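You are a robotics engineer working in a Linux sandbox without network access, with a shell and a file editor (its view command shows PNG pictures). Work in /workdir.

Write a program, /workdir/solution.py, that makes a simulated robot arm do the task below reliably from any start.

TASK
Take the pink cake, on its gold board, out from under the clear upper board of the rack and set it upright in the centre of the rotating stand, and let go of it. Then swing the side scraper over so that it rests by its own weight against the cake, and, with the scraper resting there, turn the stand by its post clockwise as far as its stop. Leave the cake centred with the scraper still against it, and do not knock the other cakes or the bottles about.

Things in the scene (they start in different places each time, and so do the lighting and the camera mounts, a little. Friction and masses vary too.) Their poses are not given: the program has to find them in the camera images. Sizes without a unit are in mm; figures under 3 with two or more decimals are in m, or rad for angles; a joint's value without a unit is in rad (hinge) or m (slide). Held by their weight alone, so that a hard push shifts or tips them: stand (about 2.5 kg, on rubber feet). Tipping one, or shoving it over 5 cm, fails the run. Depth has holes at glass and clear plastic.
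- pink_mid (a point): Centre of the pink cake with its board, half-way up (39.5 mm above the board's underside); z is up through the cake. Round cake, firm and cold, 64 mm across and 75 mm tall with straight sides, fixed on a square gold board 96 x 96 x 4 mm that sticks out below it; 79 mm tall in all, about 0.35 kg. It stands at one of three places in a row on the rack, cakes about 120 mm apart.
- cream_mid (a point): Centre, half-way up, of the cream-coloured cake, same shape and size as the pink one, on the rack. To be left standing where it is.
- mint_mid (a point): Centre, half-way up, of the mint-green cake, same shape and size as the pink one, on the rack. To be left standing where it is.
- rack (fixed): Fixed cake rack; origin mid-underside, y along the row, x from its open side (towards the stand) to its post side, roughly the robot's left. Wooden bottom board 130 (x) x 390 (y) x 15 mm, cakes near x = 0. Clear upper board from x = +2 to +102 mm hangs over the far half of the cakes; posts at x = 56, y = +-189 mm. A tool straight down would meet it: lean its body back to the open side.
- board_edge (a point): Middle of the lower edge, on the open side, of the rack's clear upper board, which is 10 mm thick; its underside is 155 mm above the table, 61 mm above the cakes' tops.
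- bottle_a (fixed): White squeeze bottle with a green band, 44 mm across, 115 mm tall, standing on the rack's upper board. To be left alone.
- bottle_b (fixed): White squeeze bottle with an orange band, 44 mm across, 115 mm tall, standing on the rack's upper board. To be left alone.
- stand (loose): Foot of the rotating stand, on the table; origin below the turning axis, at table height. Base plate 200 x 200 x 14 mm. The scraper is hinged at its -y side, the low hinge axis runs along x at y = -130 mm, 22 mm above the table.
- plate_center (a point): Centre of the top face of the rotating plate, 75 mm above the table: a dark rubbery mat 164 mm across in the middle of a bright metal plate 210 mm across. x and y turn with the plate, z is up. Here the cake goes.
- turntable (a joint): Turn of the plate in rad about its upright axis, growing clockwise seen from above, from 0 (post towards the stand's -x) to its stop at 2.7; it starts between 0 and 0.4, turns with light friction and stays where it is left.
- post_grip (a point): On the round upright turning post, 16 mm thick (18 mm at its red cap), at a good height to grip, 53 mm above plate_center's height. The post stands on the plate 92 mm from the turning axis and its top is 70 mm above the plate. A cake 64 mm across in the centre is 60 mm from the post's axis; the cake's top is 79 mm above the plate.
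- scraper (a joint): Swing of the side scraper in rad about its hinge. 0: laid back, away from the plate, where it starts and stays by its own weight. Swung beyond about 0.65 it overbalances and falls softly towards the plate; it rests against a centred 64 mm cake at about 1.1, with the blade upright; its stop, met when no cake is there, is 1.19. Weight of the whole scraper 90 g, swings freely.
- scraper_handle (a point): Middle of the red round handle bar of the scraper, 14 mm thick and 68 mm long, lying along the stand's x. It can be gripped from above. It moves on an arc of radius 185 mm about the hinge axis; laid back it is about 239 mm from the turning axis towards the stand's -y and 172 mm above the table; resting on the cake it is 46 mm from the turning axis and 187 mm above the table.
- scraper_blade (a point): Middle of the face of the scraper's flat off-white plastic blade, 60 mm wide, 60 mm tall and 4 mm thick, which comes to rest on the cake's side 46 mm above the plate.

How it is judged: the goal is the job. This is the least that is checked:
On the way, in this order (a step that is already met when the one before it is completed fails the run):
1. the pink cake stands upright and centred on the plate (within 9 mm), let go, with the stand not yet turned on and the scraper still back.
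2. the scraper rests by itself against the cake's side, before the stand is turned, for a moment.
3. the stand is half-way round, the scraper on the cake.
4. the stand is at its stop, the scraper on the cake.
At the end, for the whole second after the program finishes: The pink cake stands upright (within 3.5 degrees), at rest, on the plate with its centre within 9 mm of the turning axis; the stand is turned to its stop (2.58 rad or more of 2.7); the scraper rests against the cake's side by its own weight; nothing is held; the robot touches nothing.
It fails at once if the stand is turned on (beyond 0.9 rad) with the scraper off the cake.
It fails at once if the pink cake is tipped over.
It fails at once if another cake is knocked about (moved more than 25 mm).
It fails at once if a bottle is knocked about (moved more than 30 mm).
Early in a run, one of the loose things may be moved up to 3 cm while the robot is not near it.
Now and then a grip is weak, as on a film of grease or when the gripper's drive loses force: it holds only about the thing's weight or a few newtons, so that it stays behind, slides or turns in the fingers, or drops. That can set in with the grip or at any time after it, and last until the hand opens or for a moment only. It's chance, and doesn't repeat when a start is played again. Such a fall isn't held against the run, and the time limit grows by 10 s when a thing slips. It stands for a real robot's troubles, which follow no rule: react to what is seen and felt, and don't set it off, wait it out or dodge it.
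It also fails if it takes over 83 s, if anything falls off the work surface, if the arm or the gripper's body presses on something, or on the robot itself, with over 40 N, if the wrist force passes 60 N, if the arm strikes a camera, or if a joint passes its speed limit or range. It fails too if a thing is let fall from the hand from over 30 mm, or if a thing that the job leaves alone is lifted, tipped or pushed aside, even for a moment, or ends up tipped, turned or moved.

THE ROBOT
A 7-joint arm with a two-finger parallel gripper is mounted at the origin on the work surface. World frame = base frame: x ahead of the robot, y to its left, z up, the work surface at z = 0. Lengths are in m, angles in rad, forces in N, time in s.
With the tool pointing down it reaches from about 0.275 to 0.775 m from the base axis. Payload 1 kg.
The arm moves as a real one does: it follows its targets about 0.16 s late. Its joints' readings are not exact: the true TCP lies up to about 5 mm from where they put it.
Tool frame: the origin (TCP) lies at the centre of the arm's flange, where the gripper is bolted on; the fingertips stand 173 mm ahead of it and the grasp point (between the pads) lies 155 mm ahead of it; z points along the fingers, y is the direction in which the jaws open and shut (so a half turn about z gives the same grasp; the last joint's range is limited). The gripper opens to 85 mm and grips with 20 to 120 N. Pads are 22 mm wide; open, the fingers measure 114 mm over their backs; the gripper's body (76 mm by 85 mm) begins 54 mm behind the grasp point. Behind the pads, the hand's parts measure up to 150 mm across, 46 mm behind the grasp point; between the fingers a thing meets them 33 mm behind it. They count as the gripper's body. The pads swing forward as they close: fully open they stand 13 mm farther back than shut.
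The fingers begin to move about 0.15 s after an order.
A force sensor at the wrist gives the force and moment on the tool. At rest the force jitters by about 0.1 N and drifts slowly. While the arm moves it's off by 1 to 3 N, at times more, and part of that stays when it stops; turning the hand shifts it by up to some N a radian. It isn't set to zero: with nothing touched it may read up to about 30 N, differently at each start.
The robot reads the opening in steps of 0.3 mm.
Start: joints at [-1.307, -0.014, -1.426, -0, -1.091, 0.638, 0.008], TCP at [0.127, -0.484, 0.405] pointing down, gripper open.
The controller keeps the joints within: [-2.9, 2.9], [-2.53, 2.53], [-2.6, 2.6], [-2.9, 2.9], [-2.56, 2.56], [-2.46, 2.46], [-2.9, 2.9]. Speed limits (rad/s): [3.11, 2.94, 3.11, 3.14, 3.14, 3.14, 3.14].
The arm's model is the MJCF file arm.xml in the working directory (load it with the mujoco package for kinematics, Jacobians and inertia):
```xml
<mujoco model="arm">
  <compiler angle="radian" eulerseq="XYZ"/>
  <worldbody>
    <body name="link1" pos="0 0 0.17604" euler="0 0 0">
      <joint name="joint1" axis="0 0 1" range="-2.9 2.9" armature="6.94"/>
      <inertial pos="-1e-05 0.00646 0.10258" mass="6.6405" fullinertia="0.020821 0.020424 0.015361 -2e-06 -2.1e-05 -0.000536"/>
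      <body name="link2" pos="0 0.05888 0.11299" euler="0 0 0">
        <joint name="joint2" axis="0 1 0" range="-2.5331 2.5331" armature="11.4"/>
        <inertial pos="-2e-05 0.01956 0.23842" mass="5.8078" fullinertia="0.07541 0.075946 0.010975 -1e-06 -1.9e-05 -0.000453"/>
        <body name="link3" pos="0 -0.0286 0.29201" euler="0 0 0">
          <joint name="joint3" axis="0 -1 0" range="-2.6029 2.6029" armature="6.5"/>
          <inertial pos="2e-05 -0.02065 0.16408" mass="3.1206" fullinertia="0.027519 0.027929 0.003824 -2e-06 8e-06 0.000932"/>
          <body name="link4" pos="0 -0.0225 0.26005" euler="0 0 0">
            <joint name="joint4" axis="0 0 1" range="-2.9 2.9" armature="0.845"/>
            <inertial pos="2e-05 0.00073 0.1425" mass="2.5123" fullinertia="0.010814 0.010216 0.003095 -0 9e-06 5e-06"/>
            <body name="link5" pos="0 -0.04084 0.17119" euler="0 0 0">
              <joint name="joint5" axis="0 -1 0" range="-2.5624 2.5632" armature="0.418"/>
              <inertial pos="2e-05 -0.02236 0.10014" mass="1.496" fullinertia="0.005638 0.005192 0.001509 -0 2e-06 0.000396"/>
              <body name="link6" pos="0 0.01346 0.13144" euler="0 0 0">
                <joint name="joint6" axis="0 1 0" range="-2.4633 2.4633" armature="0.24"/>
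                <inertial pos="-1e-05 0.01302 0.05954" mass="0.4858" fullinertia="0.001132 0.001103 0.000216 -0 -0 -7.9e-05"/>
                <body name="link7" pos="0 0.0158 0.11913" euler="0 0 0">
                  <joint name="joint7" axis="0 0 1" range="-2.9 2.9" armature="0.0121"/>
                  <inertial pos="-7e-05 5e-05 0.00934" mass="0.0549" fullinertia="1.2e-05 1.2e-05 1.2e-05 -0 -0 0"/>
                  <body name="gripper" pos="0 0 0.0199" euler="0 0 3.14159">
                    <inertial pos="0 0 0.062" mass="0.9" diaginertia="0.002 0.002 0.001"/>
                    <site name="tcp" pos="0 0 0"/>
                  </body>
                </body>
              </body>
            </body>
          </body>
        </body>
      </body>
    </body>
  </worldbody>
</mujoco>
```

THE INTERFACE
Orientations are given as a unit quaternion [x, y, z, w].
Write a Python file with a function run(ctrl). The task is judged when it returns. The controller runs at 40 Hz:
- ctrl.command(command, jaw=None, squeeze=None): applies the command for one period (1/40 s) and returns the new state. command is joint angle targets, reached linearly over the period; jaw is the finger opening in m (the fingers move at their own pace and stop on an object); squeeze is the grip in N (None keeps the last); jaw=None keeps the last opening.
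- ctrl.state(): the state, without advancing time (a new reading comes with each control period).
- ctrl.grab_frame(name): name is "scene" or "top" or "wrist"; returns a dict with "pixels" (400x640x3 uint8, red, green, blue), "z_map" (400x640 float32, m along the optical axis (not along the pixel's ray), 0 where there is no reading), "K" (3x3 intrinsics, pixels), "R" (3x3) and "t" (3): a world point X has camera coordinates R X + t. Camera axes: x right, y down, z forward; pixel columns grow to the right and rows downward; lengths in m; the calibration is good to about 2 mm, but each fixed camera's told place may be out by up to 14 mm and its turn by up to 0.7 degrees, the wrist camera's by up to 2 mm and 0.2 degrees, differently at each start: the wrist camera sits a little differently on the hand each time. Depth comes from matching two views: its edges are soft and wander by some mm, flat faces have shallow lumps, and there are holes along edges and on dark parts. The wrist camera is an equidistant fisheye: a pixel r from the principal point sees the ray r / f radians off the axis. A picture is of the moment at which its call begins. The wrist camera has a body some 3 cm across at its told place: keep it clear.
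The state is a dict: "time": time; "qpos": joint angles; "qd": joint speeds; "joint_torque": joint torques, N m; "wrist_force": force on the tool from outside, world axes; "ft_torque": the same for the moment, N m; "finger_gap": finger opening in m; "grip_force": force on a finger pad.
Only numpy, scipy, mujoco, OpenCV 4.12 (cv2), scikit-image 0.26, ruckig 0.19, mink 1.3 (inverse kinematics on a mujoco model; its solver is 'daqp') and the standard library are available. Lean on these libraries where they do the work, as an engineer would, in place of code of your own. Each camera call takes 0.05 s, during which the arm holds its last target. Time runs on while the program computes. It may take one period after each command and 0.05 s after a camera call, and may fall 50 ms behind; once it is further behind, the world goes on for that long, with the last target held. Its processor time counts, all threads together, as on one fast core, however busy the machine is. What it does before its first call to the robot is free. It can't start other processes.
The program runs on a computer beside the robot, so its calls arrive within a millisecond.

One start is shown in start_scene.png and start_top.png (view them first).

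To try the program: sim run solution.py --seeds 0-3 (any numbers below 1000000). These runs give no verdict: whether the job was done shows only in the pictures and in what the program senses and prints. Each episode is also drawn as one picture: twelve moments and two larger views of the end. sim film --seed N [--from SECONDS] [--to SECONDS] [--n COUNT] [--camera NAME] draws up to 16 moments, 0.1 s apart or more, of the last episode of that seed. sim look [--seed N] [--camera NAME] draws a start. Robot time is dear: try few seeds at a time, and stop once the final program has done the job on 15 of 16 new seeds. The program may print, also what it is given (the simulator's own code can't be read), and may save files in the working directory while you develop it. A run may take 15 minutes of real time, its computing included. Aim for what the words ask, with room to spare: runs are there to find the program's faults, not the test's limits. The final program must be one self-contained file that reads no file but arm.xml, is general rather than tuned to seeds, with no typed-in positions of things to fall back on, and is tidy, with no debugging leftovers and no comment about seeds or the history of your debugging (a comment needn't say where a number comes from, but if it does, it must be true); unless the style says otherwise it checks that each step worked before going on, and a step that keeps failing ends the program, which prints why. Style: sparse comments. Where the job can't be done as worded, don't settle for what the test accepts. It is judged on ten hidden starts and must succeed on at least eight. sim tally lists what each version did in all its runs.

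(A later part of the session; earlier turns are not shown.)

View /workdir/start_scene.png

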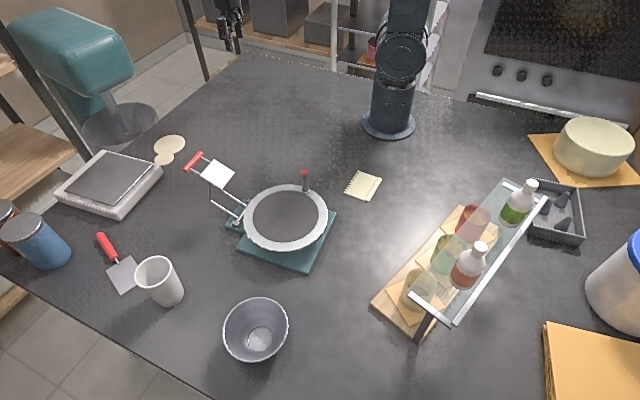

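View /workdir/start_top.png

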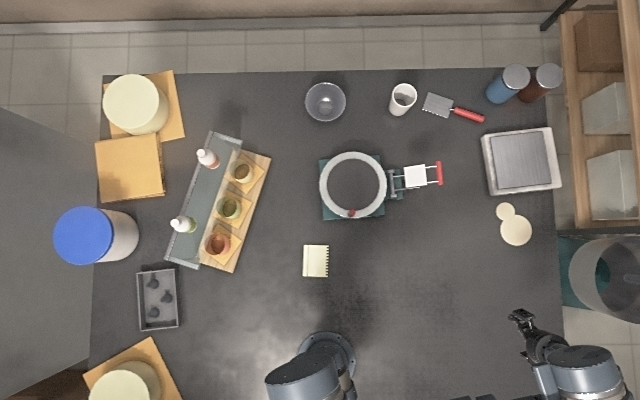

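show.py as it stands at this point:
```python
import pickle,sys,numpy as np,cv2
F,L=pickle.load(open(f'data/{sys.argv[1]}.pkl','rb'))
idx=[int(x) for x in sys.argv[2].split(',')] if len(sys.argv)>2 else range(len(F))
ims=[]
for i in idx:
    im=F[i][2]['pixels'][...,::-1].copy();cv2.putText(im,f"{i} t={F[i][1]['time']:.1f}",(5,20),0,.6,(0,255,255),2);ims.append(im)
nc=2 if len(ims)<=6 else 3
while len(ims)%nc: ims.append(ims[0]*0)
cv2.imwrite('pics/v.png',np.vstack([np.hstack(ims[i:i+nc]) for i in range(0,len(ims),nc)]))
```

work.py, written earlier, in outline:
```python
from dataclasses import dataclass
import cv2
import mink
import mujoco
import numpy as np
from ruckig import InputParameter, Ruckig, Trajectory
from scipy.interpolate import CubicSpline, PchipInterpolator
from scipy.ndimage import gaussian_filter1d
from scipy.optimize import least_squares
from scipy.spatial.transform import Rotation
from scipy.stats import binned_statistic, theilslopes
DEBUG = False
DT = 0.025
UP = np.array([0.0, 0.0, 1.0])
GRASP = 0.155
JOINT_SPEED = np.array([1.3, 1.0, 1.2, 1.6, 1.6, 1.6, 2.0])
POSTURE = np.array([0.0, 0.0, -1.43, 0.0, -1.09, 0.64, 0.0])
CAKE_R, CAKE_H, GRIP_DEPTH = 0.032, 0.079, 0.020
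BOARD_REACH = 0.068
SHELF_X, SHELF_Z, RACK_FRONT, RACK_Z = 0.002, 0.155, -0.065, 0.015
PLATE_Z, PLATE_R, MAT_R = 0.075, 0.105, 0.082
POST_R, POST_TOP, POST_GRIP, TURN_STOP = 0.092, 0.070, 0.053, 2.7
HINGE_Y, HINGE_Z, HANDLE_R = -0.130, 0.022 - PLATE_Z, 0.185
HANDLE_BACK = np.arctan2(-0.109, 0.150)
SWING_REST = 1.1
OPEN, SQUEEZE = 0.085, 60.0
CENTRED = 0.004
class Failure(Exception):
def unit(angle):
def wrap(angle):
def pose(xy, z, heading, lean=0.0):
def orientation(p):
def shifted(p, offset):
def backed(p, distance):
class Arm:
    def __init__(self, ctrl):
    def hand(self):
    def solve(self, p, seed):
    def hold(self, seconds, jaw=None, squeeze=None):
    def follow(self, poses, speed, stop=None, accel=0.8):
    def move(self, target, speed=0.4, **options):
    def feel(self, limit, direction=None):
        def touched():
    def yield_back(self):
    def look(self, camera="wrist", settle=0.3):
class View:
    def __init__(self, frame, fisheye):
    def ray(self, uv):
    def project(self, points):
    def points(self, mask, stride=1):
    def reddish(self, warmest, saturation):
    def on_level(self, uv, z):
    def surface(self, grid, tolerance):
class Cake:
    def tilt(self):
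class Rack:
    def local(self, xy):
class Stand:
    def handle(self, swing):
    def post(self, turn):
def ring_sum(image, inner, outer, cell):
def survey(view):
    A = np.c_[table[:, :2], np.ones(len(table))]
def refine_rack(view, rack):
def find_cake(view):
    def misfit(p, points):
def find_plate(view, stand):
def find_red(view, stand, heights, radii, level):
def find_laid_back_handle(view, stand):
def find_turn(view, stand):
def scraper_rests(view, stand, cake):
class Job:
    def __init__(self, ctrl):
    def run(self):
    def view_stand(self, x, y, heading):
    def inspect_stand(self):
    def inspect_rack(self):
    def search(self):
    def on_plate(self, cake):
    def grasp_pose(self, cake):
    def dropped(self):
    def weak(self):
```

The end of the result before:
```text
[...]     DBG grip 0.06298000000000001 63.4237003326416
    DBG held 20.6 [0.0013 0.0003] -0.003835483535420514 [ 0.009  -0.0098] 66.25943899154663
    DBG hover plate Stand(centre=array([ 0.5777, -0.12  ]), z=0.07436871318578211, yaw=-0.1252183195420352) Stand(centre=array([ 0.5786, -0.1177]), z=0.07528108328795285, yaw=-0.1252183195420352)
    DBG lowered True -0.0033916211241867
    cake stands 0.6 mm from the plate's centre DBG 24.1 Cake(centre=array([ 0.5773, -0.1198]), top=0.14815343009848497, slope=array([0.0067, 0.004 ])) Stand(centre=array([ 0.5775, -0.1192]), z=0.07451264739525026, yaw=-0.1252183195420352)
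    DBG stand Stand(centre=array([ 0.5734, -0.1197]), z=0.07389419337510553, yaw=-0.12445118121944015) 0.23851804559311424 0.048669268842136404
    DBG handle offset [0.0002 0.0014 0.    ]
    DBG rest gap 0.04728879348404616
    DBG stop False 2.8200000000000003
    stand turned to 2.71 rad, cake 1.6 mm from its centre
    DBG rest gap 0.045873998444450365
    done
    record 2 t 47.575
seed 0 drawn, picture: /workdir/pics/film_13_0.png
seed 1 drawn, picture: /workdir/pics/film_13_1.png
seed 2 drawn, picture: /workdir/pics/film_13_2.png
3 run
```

```bash
cd /workdir; python show.py r2 2,5,6,7,8,9,10,11,12,13,14,15
```

View /workdir/pics/v.png

View /workdir/pics/film_13_2.png

```text
Traceback (most recent call last):
  File "/workdir/show.py", line 6, in <module>
    im=F[i][2]['pixels'][...,::-1].copy();cv2.putText(im,f"{i} t={F[i][1]['time']:.1f}",(5,20),0,.6,(0,255,255),2);ims.append(im)
       ~^^^
IndexError: list index out of range
```

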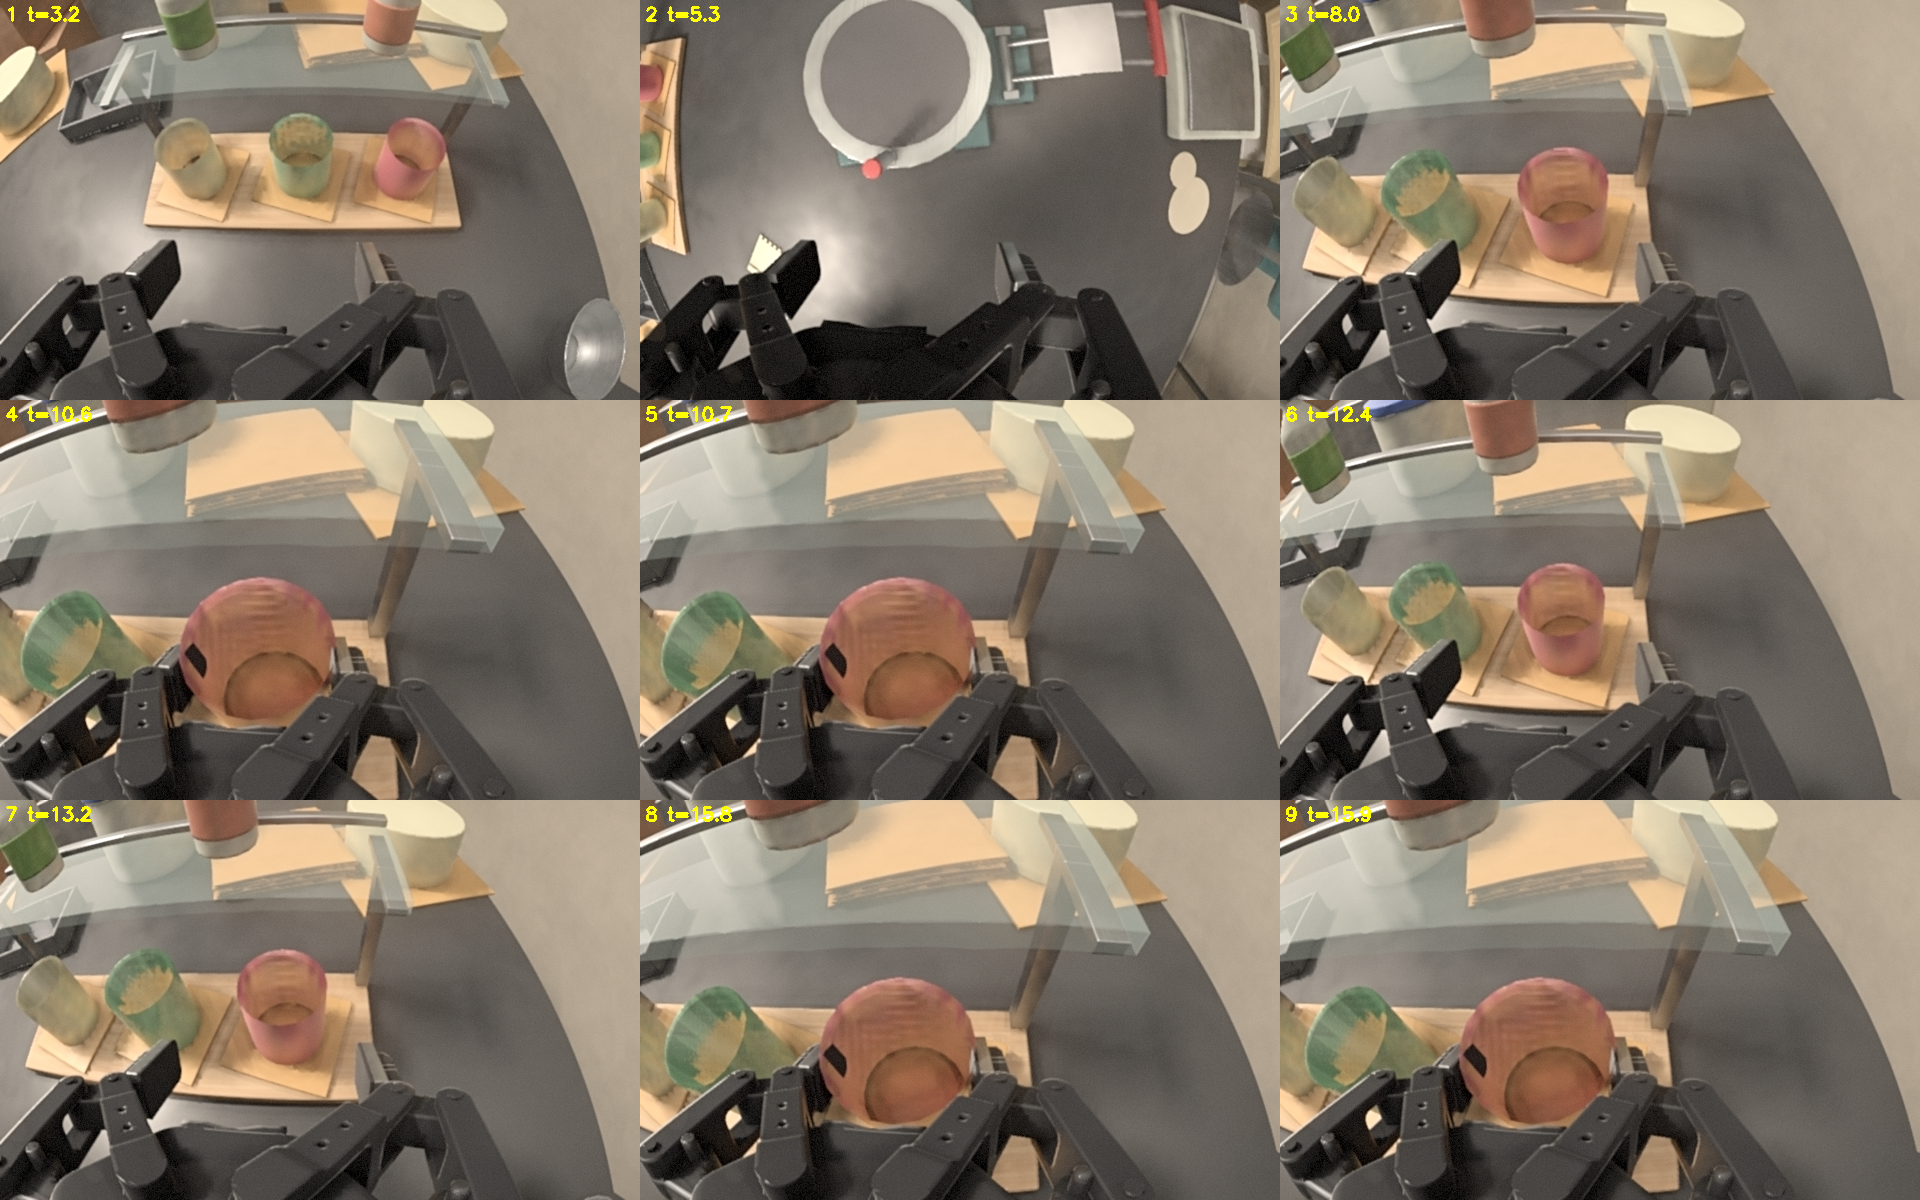

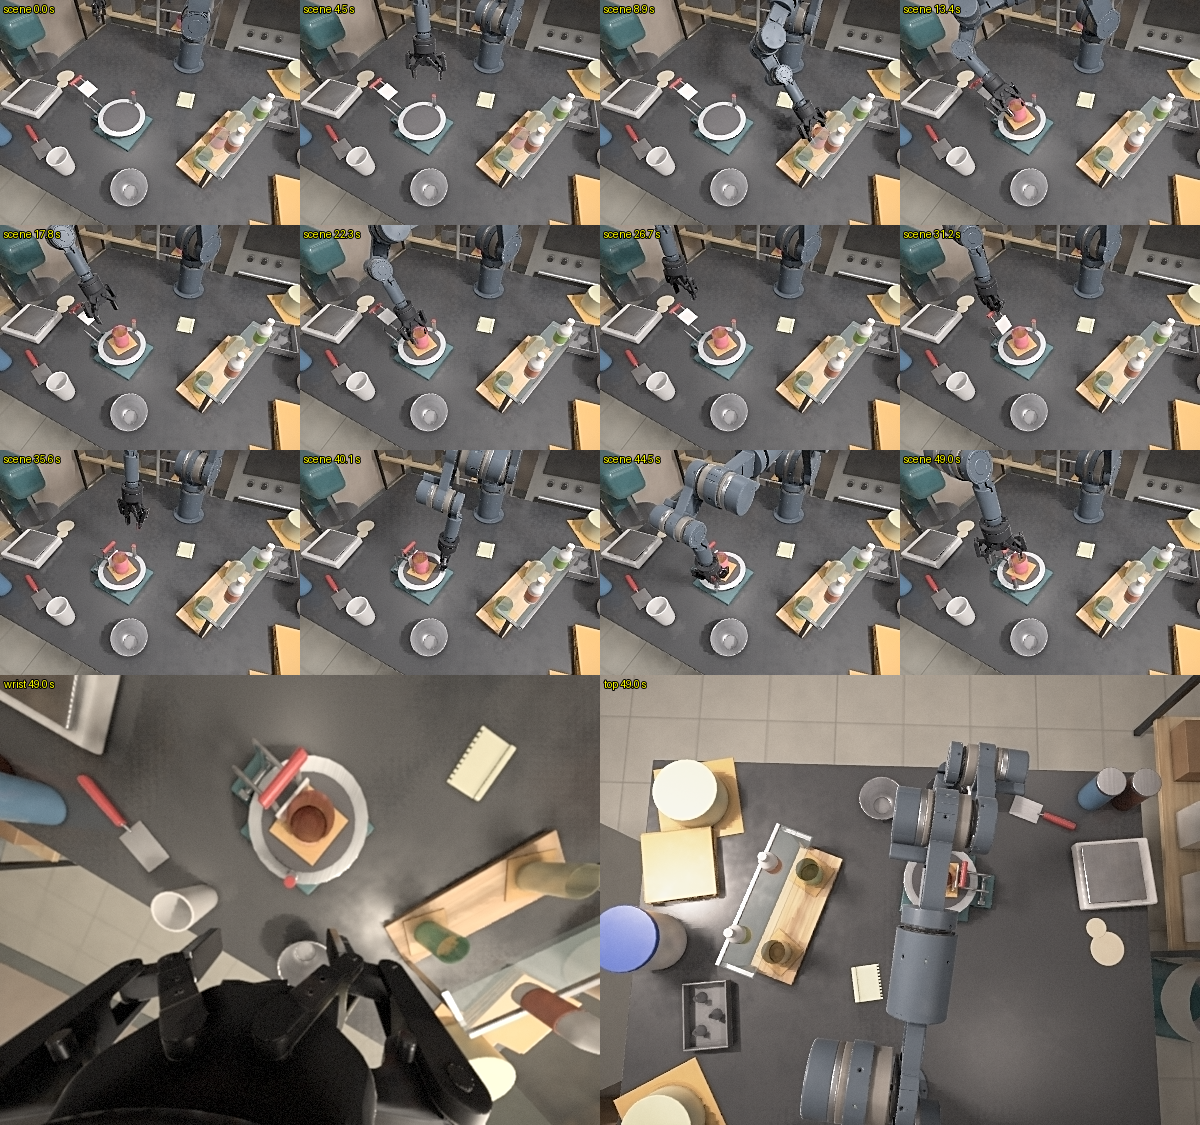

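```bash
cd /workdir; python show.py r2 2,5,6,7,8,9,10,11,12,13,14; cat > tr.py <<'E'
from work import *
import pickle,sys
np.set_printoptions(precision=4,suppress=True,linewidth=150,legacy='1.25')
class C:
    def __init__(s,st): s.st=st
    def state(s): return s.st
F,L=pickle.load(open(f'data/{sys.argv[1]}.pkl','rb'));a=Arm(C(L[0][2]));f0=None
for q,j,st in L[::int(sys.argv[4])]:
    if float(sys.argv[2])<st['time']<float(sys.argv[3]):
        a.state=st;f0=st['wrist_force'] if f0 is None else f0
        print(round(st['time'],2),j,(st['wrist_force']-f0).round(1),round(st['finger_gap'],4),round(st['grip_force'],1),a.hand()[0])
E
python tr.py r1 26 46 6
```

View /workdir/pics/v.png

```text
26.07 None [0. 0. 0.] 0.085 0.0 [ 0.5502 -0.2734  0.2707]
26.23 None [-0.2 -0.8 -0.6] 0.085 0.0 [ 0.5664 -0.3129  0.2614]
26.38 None [-1.4 -1.  -1.4] 0.085 0.0 [ 0.5817 -0.3512  0.2516]
26.52 None [-1.2 -1.8 -0.7] 0.085 0.0 [ 0.5916 -0.377   0.2445]
26.68 None [-1.3 -1.1 -0.6] 0.085 0.0 [ 0.5954 -0.3869  0.2421]
26.82 None [-1.4 -0.6 -0.2] 0.085 0.0 [ 0.5958 -0.388   0.2431]
27.02 0.03 [-1.3 -0.4 -0.5] 0.085 0.0 [ 0.5959 -0.3885  0.2436]
27.18 0.03 [-1.2 -0.6 -0.5] 0.0793 0.0 [ 0.5958 -0.3889  0.244 ]
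27.32 0.03 [-1.2 -0.6 -0.6] 0.0587 0.0 [ 0.5958 -0.3891  0.2441]
27.48 0.03 [-1.2 -0.5 -0.5] 0.0356 0.0 [ 0.5958 -0.3891  0.2441]
27.62 None [-1.3 -0.6 -0.6] 0.03 0.0 [ 0.5958 -0.3891  0.2442]
27.77 None [-1.6 -0.5  0.4] 0.03 0.0 [ 0.5969 -0.3899  0.2434]
27.93 None [-1.9 -0.7  0.3] 0.03 0.0 [ 0.5977 -0.3905  0.2311]
28.07 None [-1.  -0.3 -0.5] 0.03 0.0 [ 0.5961 -0.3895  0.2128]
28.23 None [-0.7 -0.4  0.1] 0.03 0.0 [ 0.596  -0.3895  0.1978]
28.38 None [-1.3 -1.1 -0.6] 0.03 0.0 [ 0.5959 -0.3895  0.1834]
28.52 None [-1.1 -0.6 -0.5] 0.03 0.0 [ 0.5954 -0.3893  0.1744]
28.68 0.019 [-1.3 -0.6 -0.5] 0.03 0.0 [ 0.5959 -0.3896  0.1737]
28.82 0.019 [-1.2 -0.6 -0.6] 0.0241 0.0 [ 0.596  -0.3897  0.1737]
28.98 0.019 [-1.2 -0.5 -0.5] 0.019 0.0 [ 0.5959 -0.3896  0.1736]
29.12 None [-1.2 -0.4 -0.5] 0.019 0.0 [ 0.5959 -0.3896  0.1736]
29.27 None [-1.4 -0.6 -0.3] 0.019 0.0 [ 0.5953 -0.3892  0.1728]
29.43 None [-0.6 -1.5 -0.2] 0.019 0.4 [ 0.5933 -0.3871  0.1719]
29.57 None [-0.8 -1.1 -1.1] 0.019 0.1 [ 0.5927 -0.3789  0.1788]
29.73 None [-1.3 -0.4 -0.4] 0.019 0.1 [ 0.5924 -0.3669  0.1874]
29.88 None [-1.5 -0.8  0.2] 0.019 0.2 [ 0.591  -0.3534  0.1944]
30.02 None [-0.9 -1.1 -0.2] 0.019 0.1 [ 0.5892 -0.3395  0.1996]
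30.18 None [-1.7 -0.6 -0.3] 0.019 0.1 [ 0.5871 -0.3252  0.2036]
30.32 None [-0.7 -0.8 -0.3] 0.019 0.1 [ 0.5851 -0.3106  0.2065]
30.48 None [-0.7 -0.8 -0. ] 0.019 0.0 [ 0.5831 -0.2959  0.2082]
30.62 None [-1.  -1.1  0.1] 0.019 0.0 [ 0.5811 -0.2811  0.2088]
30.77 None [-2.6 -0.8 -0.2] 0.019 0.0 [ 0.579  -0.2663  0.2081]
30.93 None [-0.8 -1.  -0.7] 0.019 0.0 [ 0.577  -0.2515  0.2063]
31.07 None [-0.7 -0.7 -0.6] 0.019 0.1 [ 0.575  -0.237   0.2033]
31.23 None [-1.3 -0.2 -0.1] 0.019 0.1 [ 0.5731 -0.2235  0.1993]
31.38 None [-1.3 -0.2  0.2] 0.019 0.1 [ 0.5717 -0.2132  0.1956]
31.52 None [-1.3 -0.  -1. ] 0.019 0.1 [ 0.5708 -0.2073  0.1931]
31.68 None [-1.3 -0.5 -0.6] 0.019 0.0 [ 0.5706 -0.2053  0.1922]
31.82 None [-1.5 -0.6 -0.3] 0.019 0.0 [ 0.5707 -0.2051  0.1921]
31.98 0.04 [-1.4 -0.4 -0.4] 0.019 0.0 [ 0.5706 -0.205   0.192 ]
32.12 0.04 [-1.3 -0.6 -0.4] 0.0322 0.0 [ 0.5706 -0.2048  0.192 ]
32.27 0.04 [-1.4 -0.6 -0.3] 0.0399 0.0 [ 0.5706 -0.2048  0.192 ]
32.42 None [-1.4 -0.5 -0.4] 0.0399 0.0 [ 0.5706 -0.2048  0.192 ]
32.58 None [-1.3 -0.6 -0.5] 0.0399 0.0 [ 0.5706 -0.2048  0.1921]
32.73 None [-1.5 -0.8 -1.3] 0.0399 0.0 [ 0.5683 -0.204   0.1958]
32.88 None [-1.4 -0.2  0.5] 0.0399 0.0 [ 0.5688 -0.2041  0.2172]
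33.02 None [-1.8 -0.1  0.8] 0.0399 0.0 [ 0.5705 -0.2048  0.2416]
33.17 None [-1.3 -0.5  0.1] 0.0399 0.0 [ 0.5709 -0.2049  0.2513]
33.33 None [-1.2 -0.7 -0.4] 0.0458 0.0 [ 0.5702 -0.2046  0.2516]
33.48 None [-0.5 -0.6 -0.7] 0.0678 0.0 [ 0.5669 -0.2035  0.2554]
33.62 None [-0.7 -0.3 -0.2] 0.085 0.0 [ 0.5474 -0.1966  0.2586]
33.77 None [-0.4 -0.3 -1.1] 0.085 0.0 [ 0.5152 -0.1865  0.2661]
33.92 None [-2.5 -0.7  0.1] 0.085 0.0 [ 0.4804 -0.1767  0.2748]
34.08 None [-1.6 -0.7 -0.4] 0.085 0.0 [ 0.4565 -0.17    0.2809]
34.23 None [-1.9 -0.7 -0.2] 0.085 0.0 [ 0.4474 -0.1682  0.2821]
34.38 None [-1.4 -1.  -0.2] 0.085 0.0 [ 0.4456 -0.1686  0.2807]
34.62 0.045 [-1.2 -0.7  0. ] 0.085 0.0 [ 0.4448 -0.1689  0.2799]
34.77 None [-1.3 -0.8 -0.4] 0.0825 0.0 [ 0.4447 -0.1689  0.2796]
34.92 None [-1.2 -1.4 -0. ] 0.0622 0.0 [ 0.4463 -0.1691  0.2767]
35.08 None [-0.9 -1.4 -0. ] 0.045 0.0 [ 0.452  -0.1649  0.2637]
35.23 None [-2.6 -1.3  0.1] 0.045 0.0 [ 0.4594 -0.1589  0.2411]
35.38 None [-0.9  0.3 -0.6] 0.045 0.0 [ 0.4646 -0.1532  0.219 ]
35.52 None [-1.1 -0.8 -0.3] 0.045 0.0 [ 0.4671 -0.1491  0.2076]
35.67 None [-1.1 -0.7 -0.2] 0.045 0.0 [ 0.4705 -0.148   0.2072]
35.83 None [-1.4 -0.4 -0.2] 0.045 0.0 [ 0.4719 -0.1474  0.2075]
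35.98 None [-1.5 -0.6  0.6] 0.045 0.0 [ 0.4728 -0.1473  0.2058]
36.12 None [-1.3 -1.1  0.2] 0.045 0.0 [ 0.473  -0.1472  0.1967]
36.27 None [-1.5 -0.6 -0.4] 0.045 0.0 [ 0.4724 -0.1469  0.1808]
36.42 None [-0.6 -1.4 -0.3] 0.045 0.0 [ 0.4721 -0.1467  0.1642]
36.58 None [-1.6 -0.7  0.1] 0.045 0.0 [ 0.4722 -0.1467  0.149 ]
36.73 None [-1.1 -0.5 -0.4] 0.045 0.0 [ 0.4719 -0.1466  0.1347]
36.88 None [-1.6 -0.8 -0.4] 0.045 0.0 [ 0.4714 -0.1464  0.1275]
37.02 0.023 [-1.3 -0.8  0.1] 0.045 0.0 [ 0.4722 -0.1467  0.1274]
37.17 0.023 [-1.2 -0.8 -0.2] 0.0354 0.0 [ 0.4723 -0.1467  0.1274]
37.33 0.023 [-1.3 -0.8 -0. ] 0.023 0.0 [ 0.4723 -0.1467  0.1274]
37.48 None [-1.3 -0.8 -0.1] 0.023 0.0 [ 0.4723 -0.1467  0.1274]
37.62 None [-1.1 -0.7  0. ] 0.023 0.0 [ 0.4724 -0.1465  0.1272]
37.77 None [-1.5 -1.8  0.4] 0.023 0.6 [ 0.4729 -0.1435  0.1262]
37.92 None [-1.8 -1.7  1. ] 0.023 0.5 [ 0.4731 -0.1406  0.1247]
38.08 None [-2.9 -1.4 -0.1] 0.023 0.5 [ 0.4741 -0.1354  0.1243]
38.23 None [-1.9 -1.7 -0.2] 0.023 0.5 [ 0.4757 -0.1284  0.1243]
38.38 None [-0.6 -2.4 -0.1] 0.023 0.4 [ 0.4781 -0.1199  0.1246]
38.52 None [-0.6 -1.8  0.3] 0.023 0.4 [ 0.4805 -0.1111  0.1246]
38.67 None [-1.  -2.  -0.4] 0.023 0.4 [ 0.4843 -0.1029  0.1243]
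38.83 None [-0.4 -2.4  0.2] 0.023 0.4 [ 0.4896 -0.0953  0.1243]
38.98 None [-2.1 -2.   0.5] 0.023 0.4 [ 0.4955 -0.0883  0.1243]
39.12 None [-1.7 -2.   0.3] 0.023 0.4 [ 0.5021 -0.082   0.1243]
39.27 None [-2.2 -1.9  0.9] 0.023 0.4 [ 0.5093 -0.0763  0.1243]
39.42 None [-2.5 -1.1  0.3] 0.023 0.5 [ 0.517  -0.0714  0.1242]
39.58 None [-2.5 -1.6  0.2] 0.023 0.5 [ 0.5252 -0.0672  0.1242]
39.73 None [-2.5 -0.7  0.6] 0.023 0.5 [ 0.5338 -0.0639  0.1241]
39.88 None [-3.  -1.3  0.2] 0.023 0.5 [ 0.5427 -0.0614  0.1241]
40.02 None [-2.5 -1.3 -0.4] 0.023 0.4 [ 0.5518 -0.0599  0.124 ]
40.17 None [-2.9  0.2 -0.4] 0.023 0.4 [ 0.5611 -0.0595  0.124 ]
40.33 None [-2.1 -1.3 -0.1] 0.023 0.5 [ 0.5705 -0.0594  0.124 ]
40.48 None [-2.6 -2.3 -0.5] 0.023 0.5 [ 0.5799 -0.0594  0.1241]
40.62 None [-2.3 -0.6 -0.9] 0.023 0.4 [ 0.5891 -0.0617  0.1243]
40.77 None [-2.2  0.6 -0.3] 0.023 0.4 [ 0.598  -0.0659  0.1245]
40.92 None [-2.5  0.2  0.3] 0.023 0.4 [ 0.6065 -0.07    0.1246]
41.08 None [-2.1  0.4  0.3] 0.023 0.4 [ 0.6145 -0.0748  0.1246]
41.23 None [-1.9 -0.5 -0.2] 0.023 0.4 [ 0.6219 -0.0803  0.1246]
41.38 None [-2.  -0.4  1.2] 0.023 0.4 [ 0.6278 -0.0857  0.1245]
41.52 None [-1.8 -0.5 -0. ] 0.023 0.4 [ 0.632  -0.0901  0.1245]
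41.67 None [-2.5 -0.4 -1.5] 0.023 0.4 [ 0.6351 -0.0943  0.1256]
41.83 None [-2.2 -1.  -0.9] 0.023 0.3 [ 0.6371 -0.0973  0.1266]
41.98 None [-2.1 -0.6 -0.7] 0.023 0.3 [ 0.6376 -0.0981  0.1269]
42.12 None [-2.4 -0.7 -0.9] 0.023 0.3 [ 0.6376 -0.0982  0.1271]
42.27 None [-2.3 -0.7 -0.9] 0.023 0.3 [ 0.6377 -0.0983  0.1271]
42.42 None [-2.6 -0.5 -1.1] 0.023 0.4 [ 0.638  -0.0987  0.1272]
42.58 None [-2.3 -0.3 -0.8] 0.023 0.3 [ 0.6389 -0.0998  0.1272]
42.73 None [-2.2 -0.5 -0.5] 0.023 0.3 [ 0.6398 -0.1009  0.1272]
42.88 None [-2.2 -0.5 -0.7] 0.023 0.3 [ 0.6405 -0.102   0.1272]
43.02 None [-2.1 -0.6 -0.3] 0.023 0.3 [ 0.6412 -0.1031  0.1272]
43.17 None [-2.   0.1 -0.1] 0.023 0.3 [ 0.6419 -0.1042  0.1272]
43.33 None [-2.  -0.4 -0.4] 0.023 0.3 [ 0.6426 -0.1054  0.1272]
43.48 None [-1.9 -0.2  0.1] 0.023 0.3 [ 0.6433 -0.1066  0.1272]
43.62 None [-1.8 -0.4 -0. ] 0.023 0.3 [ 0.6439 -0.1077  0.1272]
43.77 None [-4.3  4.7  1.6] 0.023 3.0 [ 0.644  -0.1081  0.1271]
43.92 None [-6.5  8.1  3.2] 0.023 5.0 [ 0.6439 -0.1083  0.1271]
44.08 None [-6.7  8.3  3.3] 0.023 5.2 [ 0.6443 -0.1089  0.1271]
44.23 None [-6.2  7.8  3.1] 0.023 4.7 [ 0.6449 -0.1099  0.1271]
44.38 0.045 [-4.9  4.5  2.3] 0.023 3.1 [ 0.6449 -0.1098  0.1271]
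44.52 0.045 [-2.7 -1.6 -0.2] 0.0255 0.0 [ 0.6449 -0.1099  0.1271]
44.67 0.045 [-1.9 -1.4 -0.6] 0.0448 0.0 [ 0.6449 -0.1098  0.127 ]
44.83 None [-1.9 -1.4 -0.6] 0.045 0.0 [ 0.6449 -0.1098  0.127 ]
44.98 None [-1.9 -1.4 -0.6] 0.045 0.0 [ 0.6449 -0.1098  0.127 ]
45.12 None [-2.2 -0.9 -1.3] 0.045 0.0 [ 0.6434 -0.1097  0.1319]
45.27 None [-1.5 -0.3 -0. ] 0.045 0.0 [ 0.6437 -0.11    0.1584]
45.42 None [-2.5 -1.5  0.4] 0.045 0.0 [ 0.6438 -0.1102  0.1904]
45.58 None [-1.7 -1.9  0.3] 0.045 0.0 [ 0.6442 -0.1102  0.2178]
45.73 None [-2. -2. -0.] 0.045 0.0 [ 0.6449 -0.1104  0.2338]
45.88 None [-2.2 -1.5 -0.3] 0.045 0.0 [ 0.6444 -0.1098  0.2361]
```

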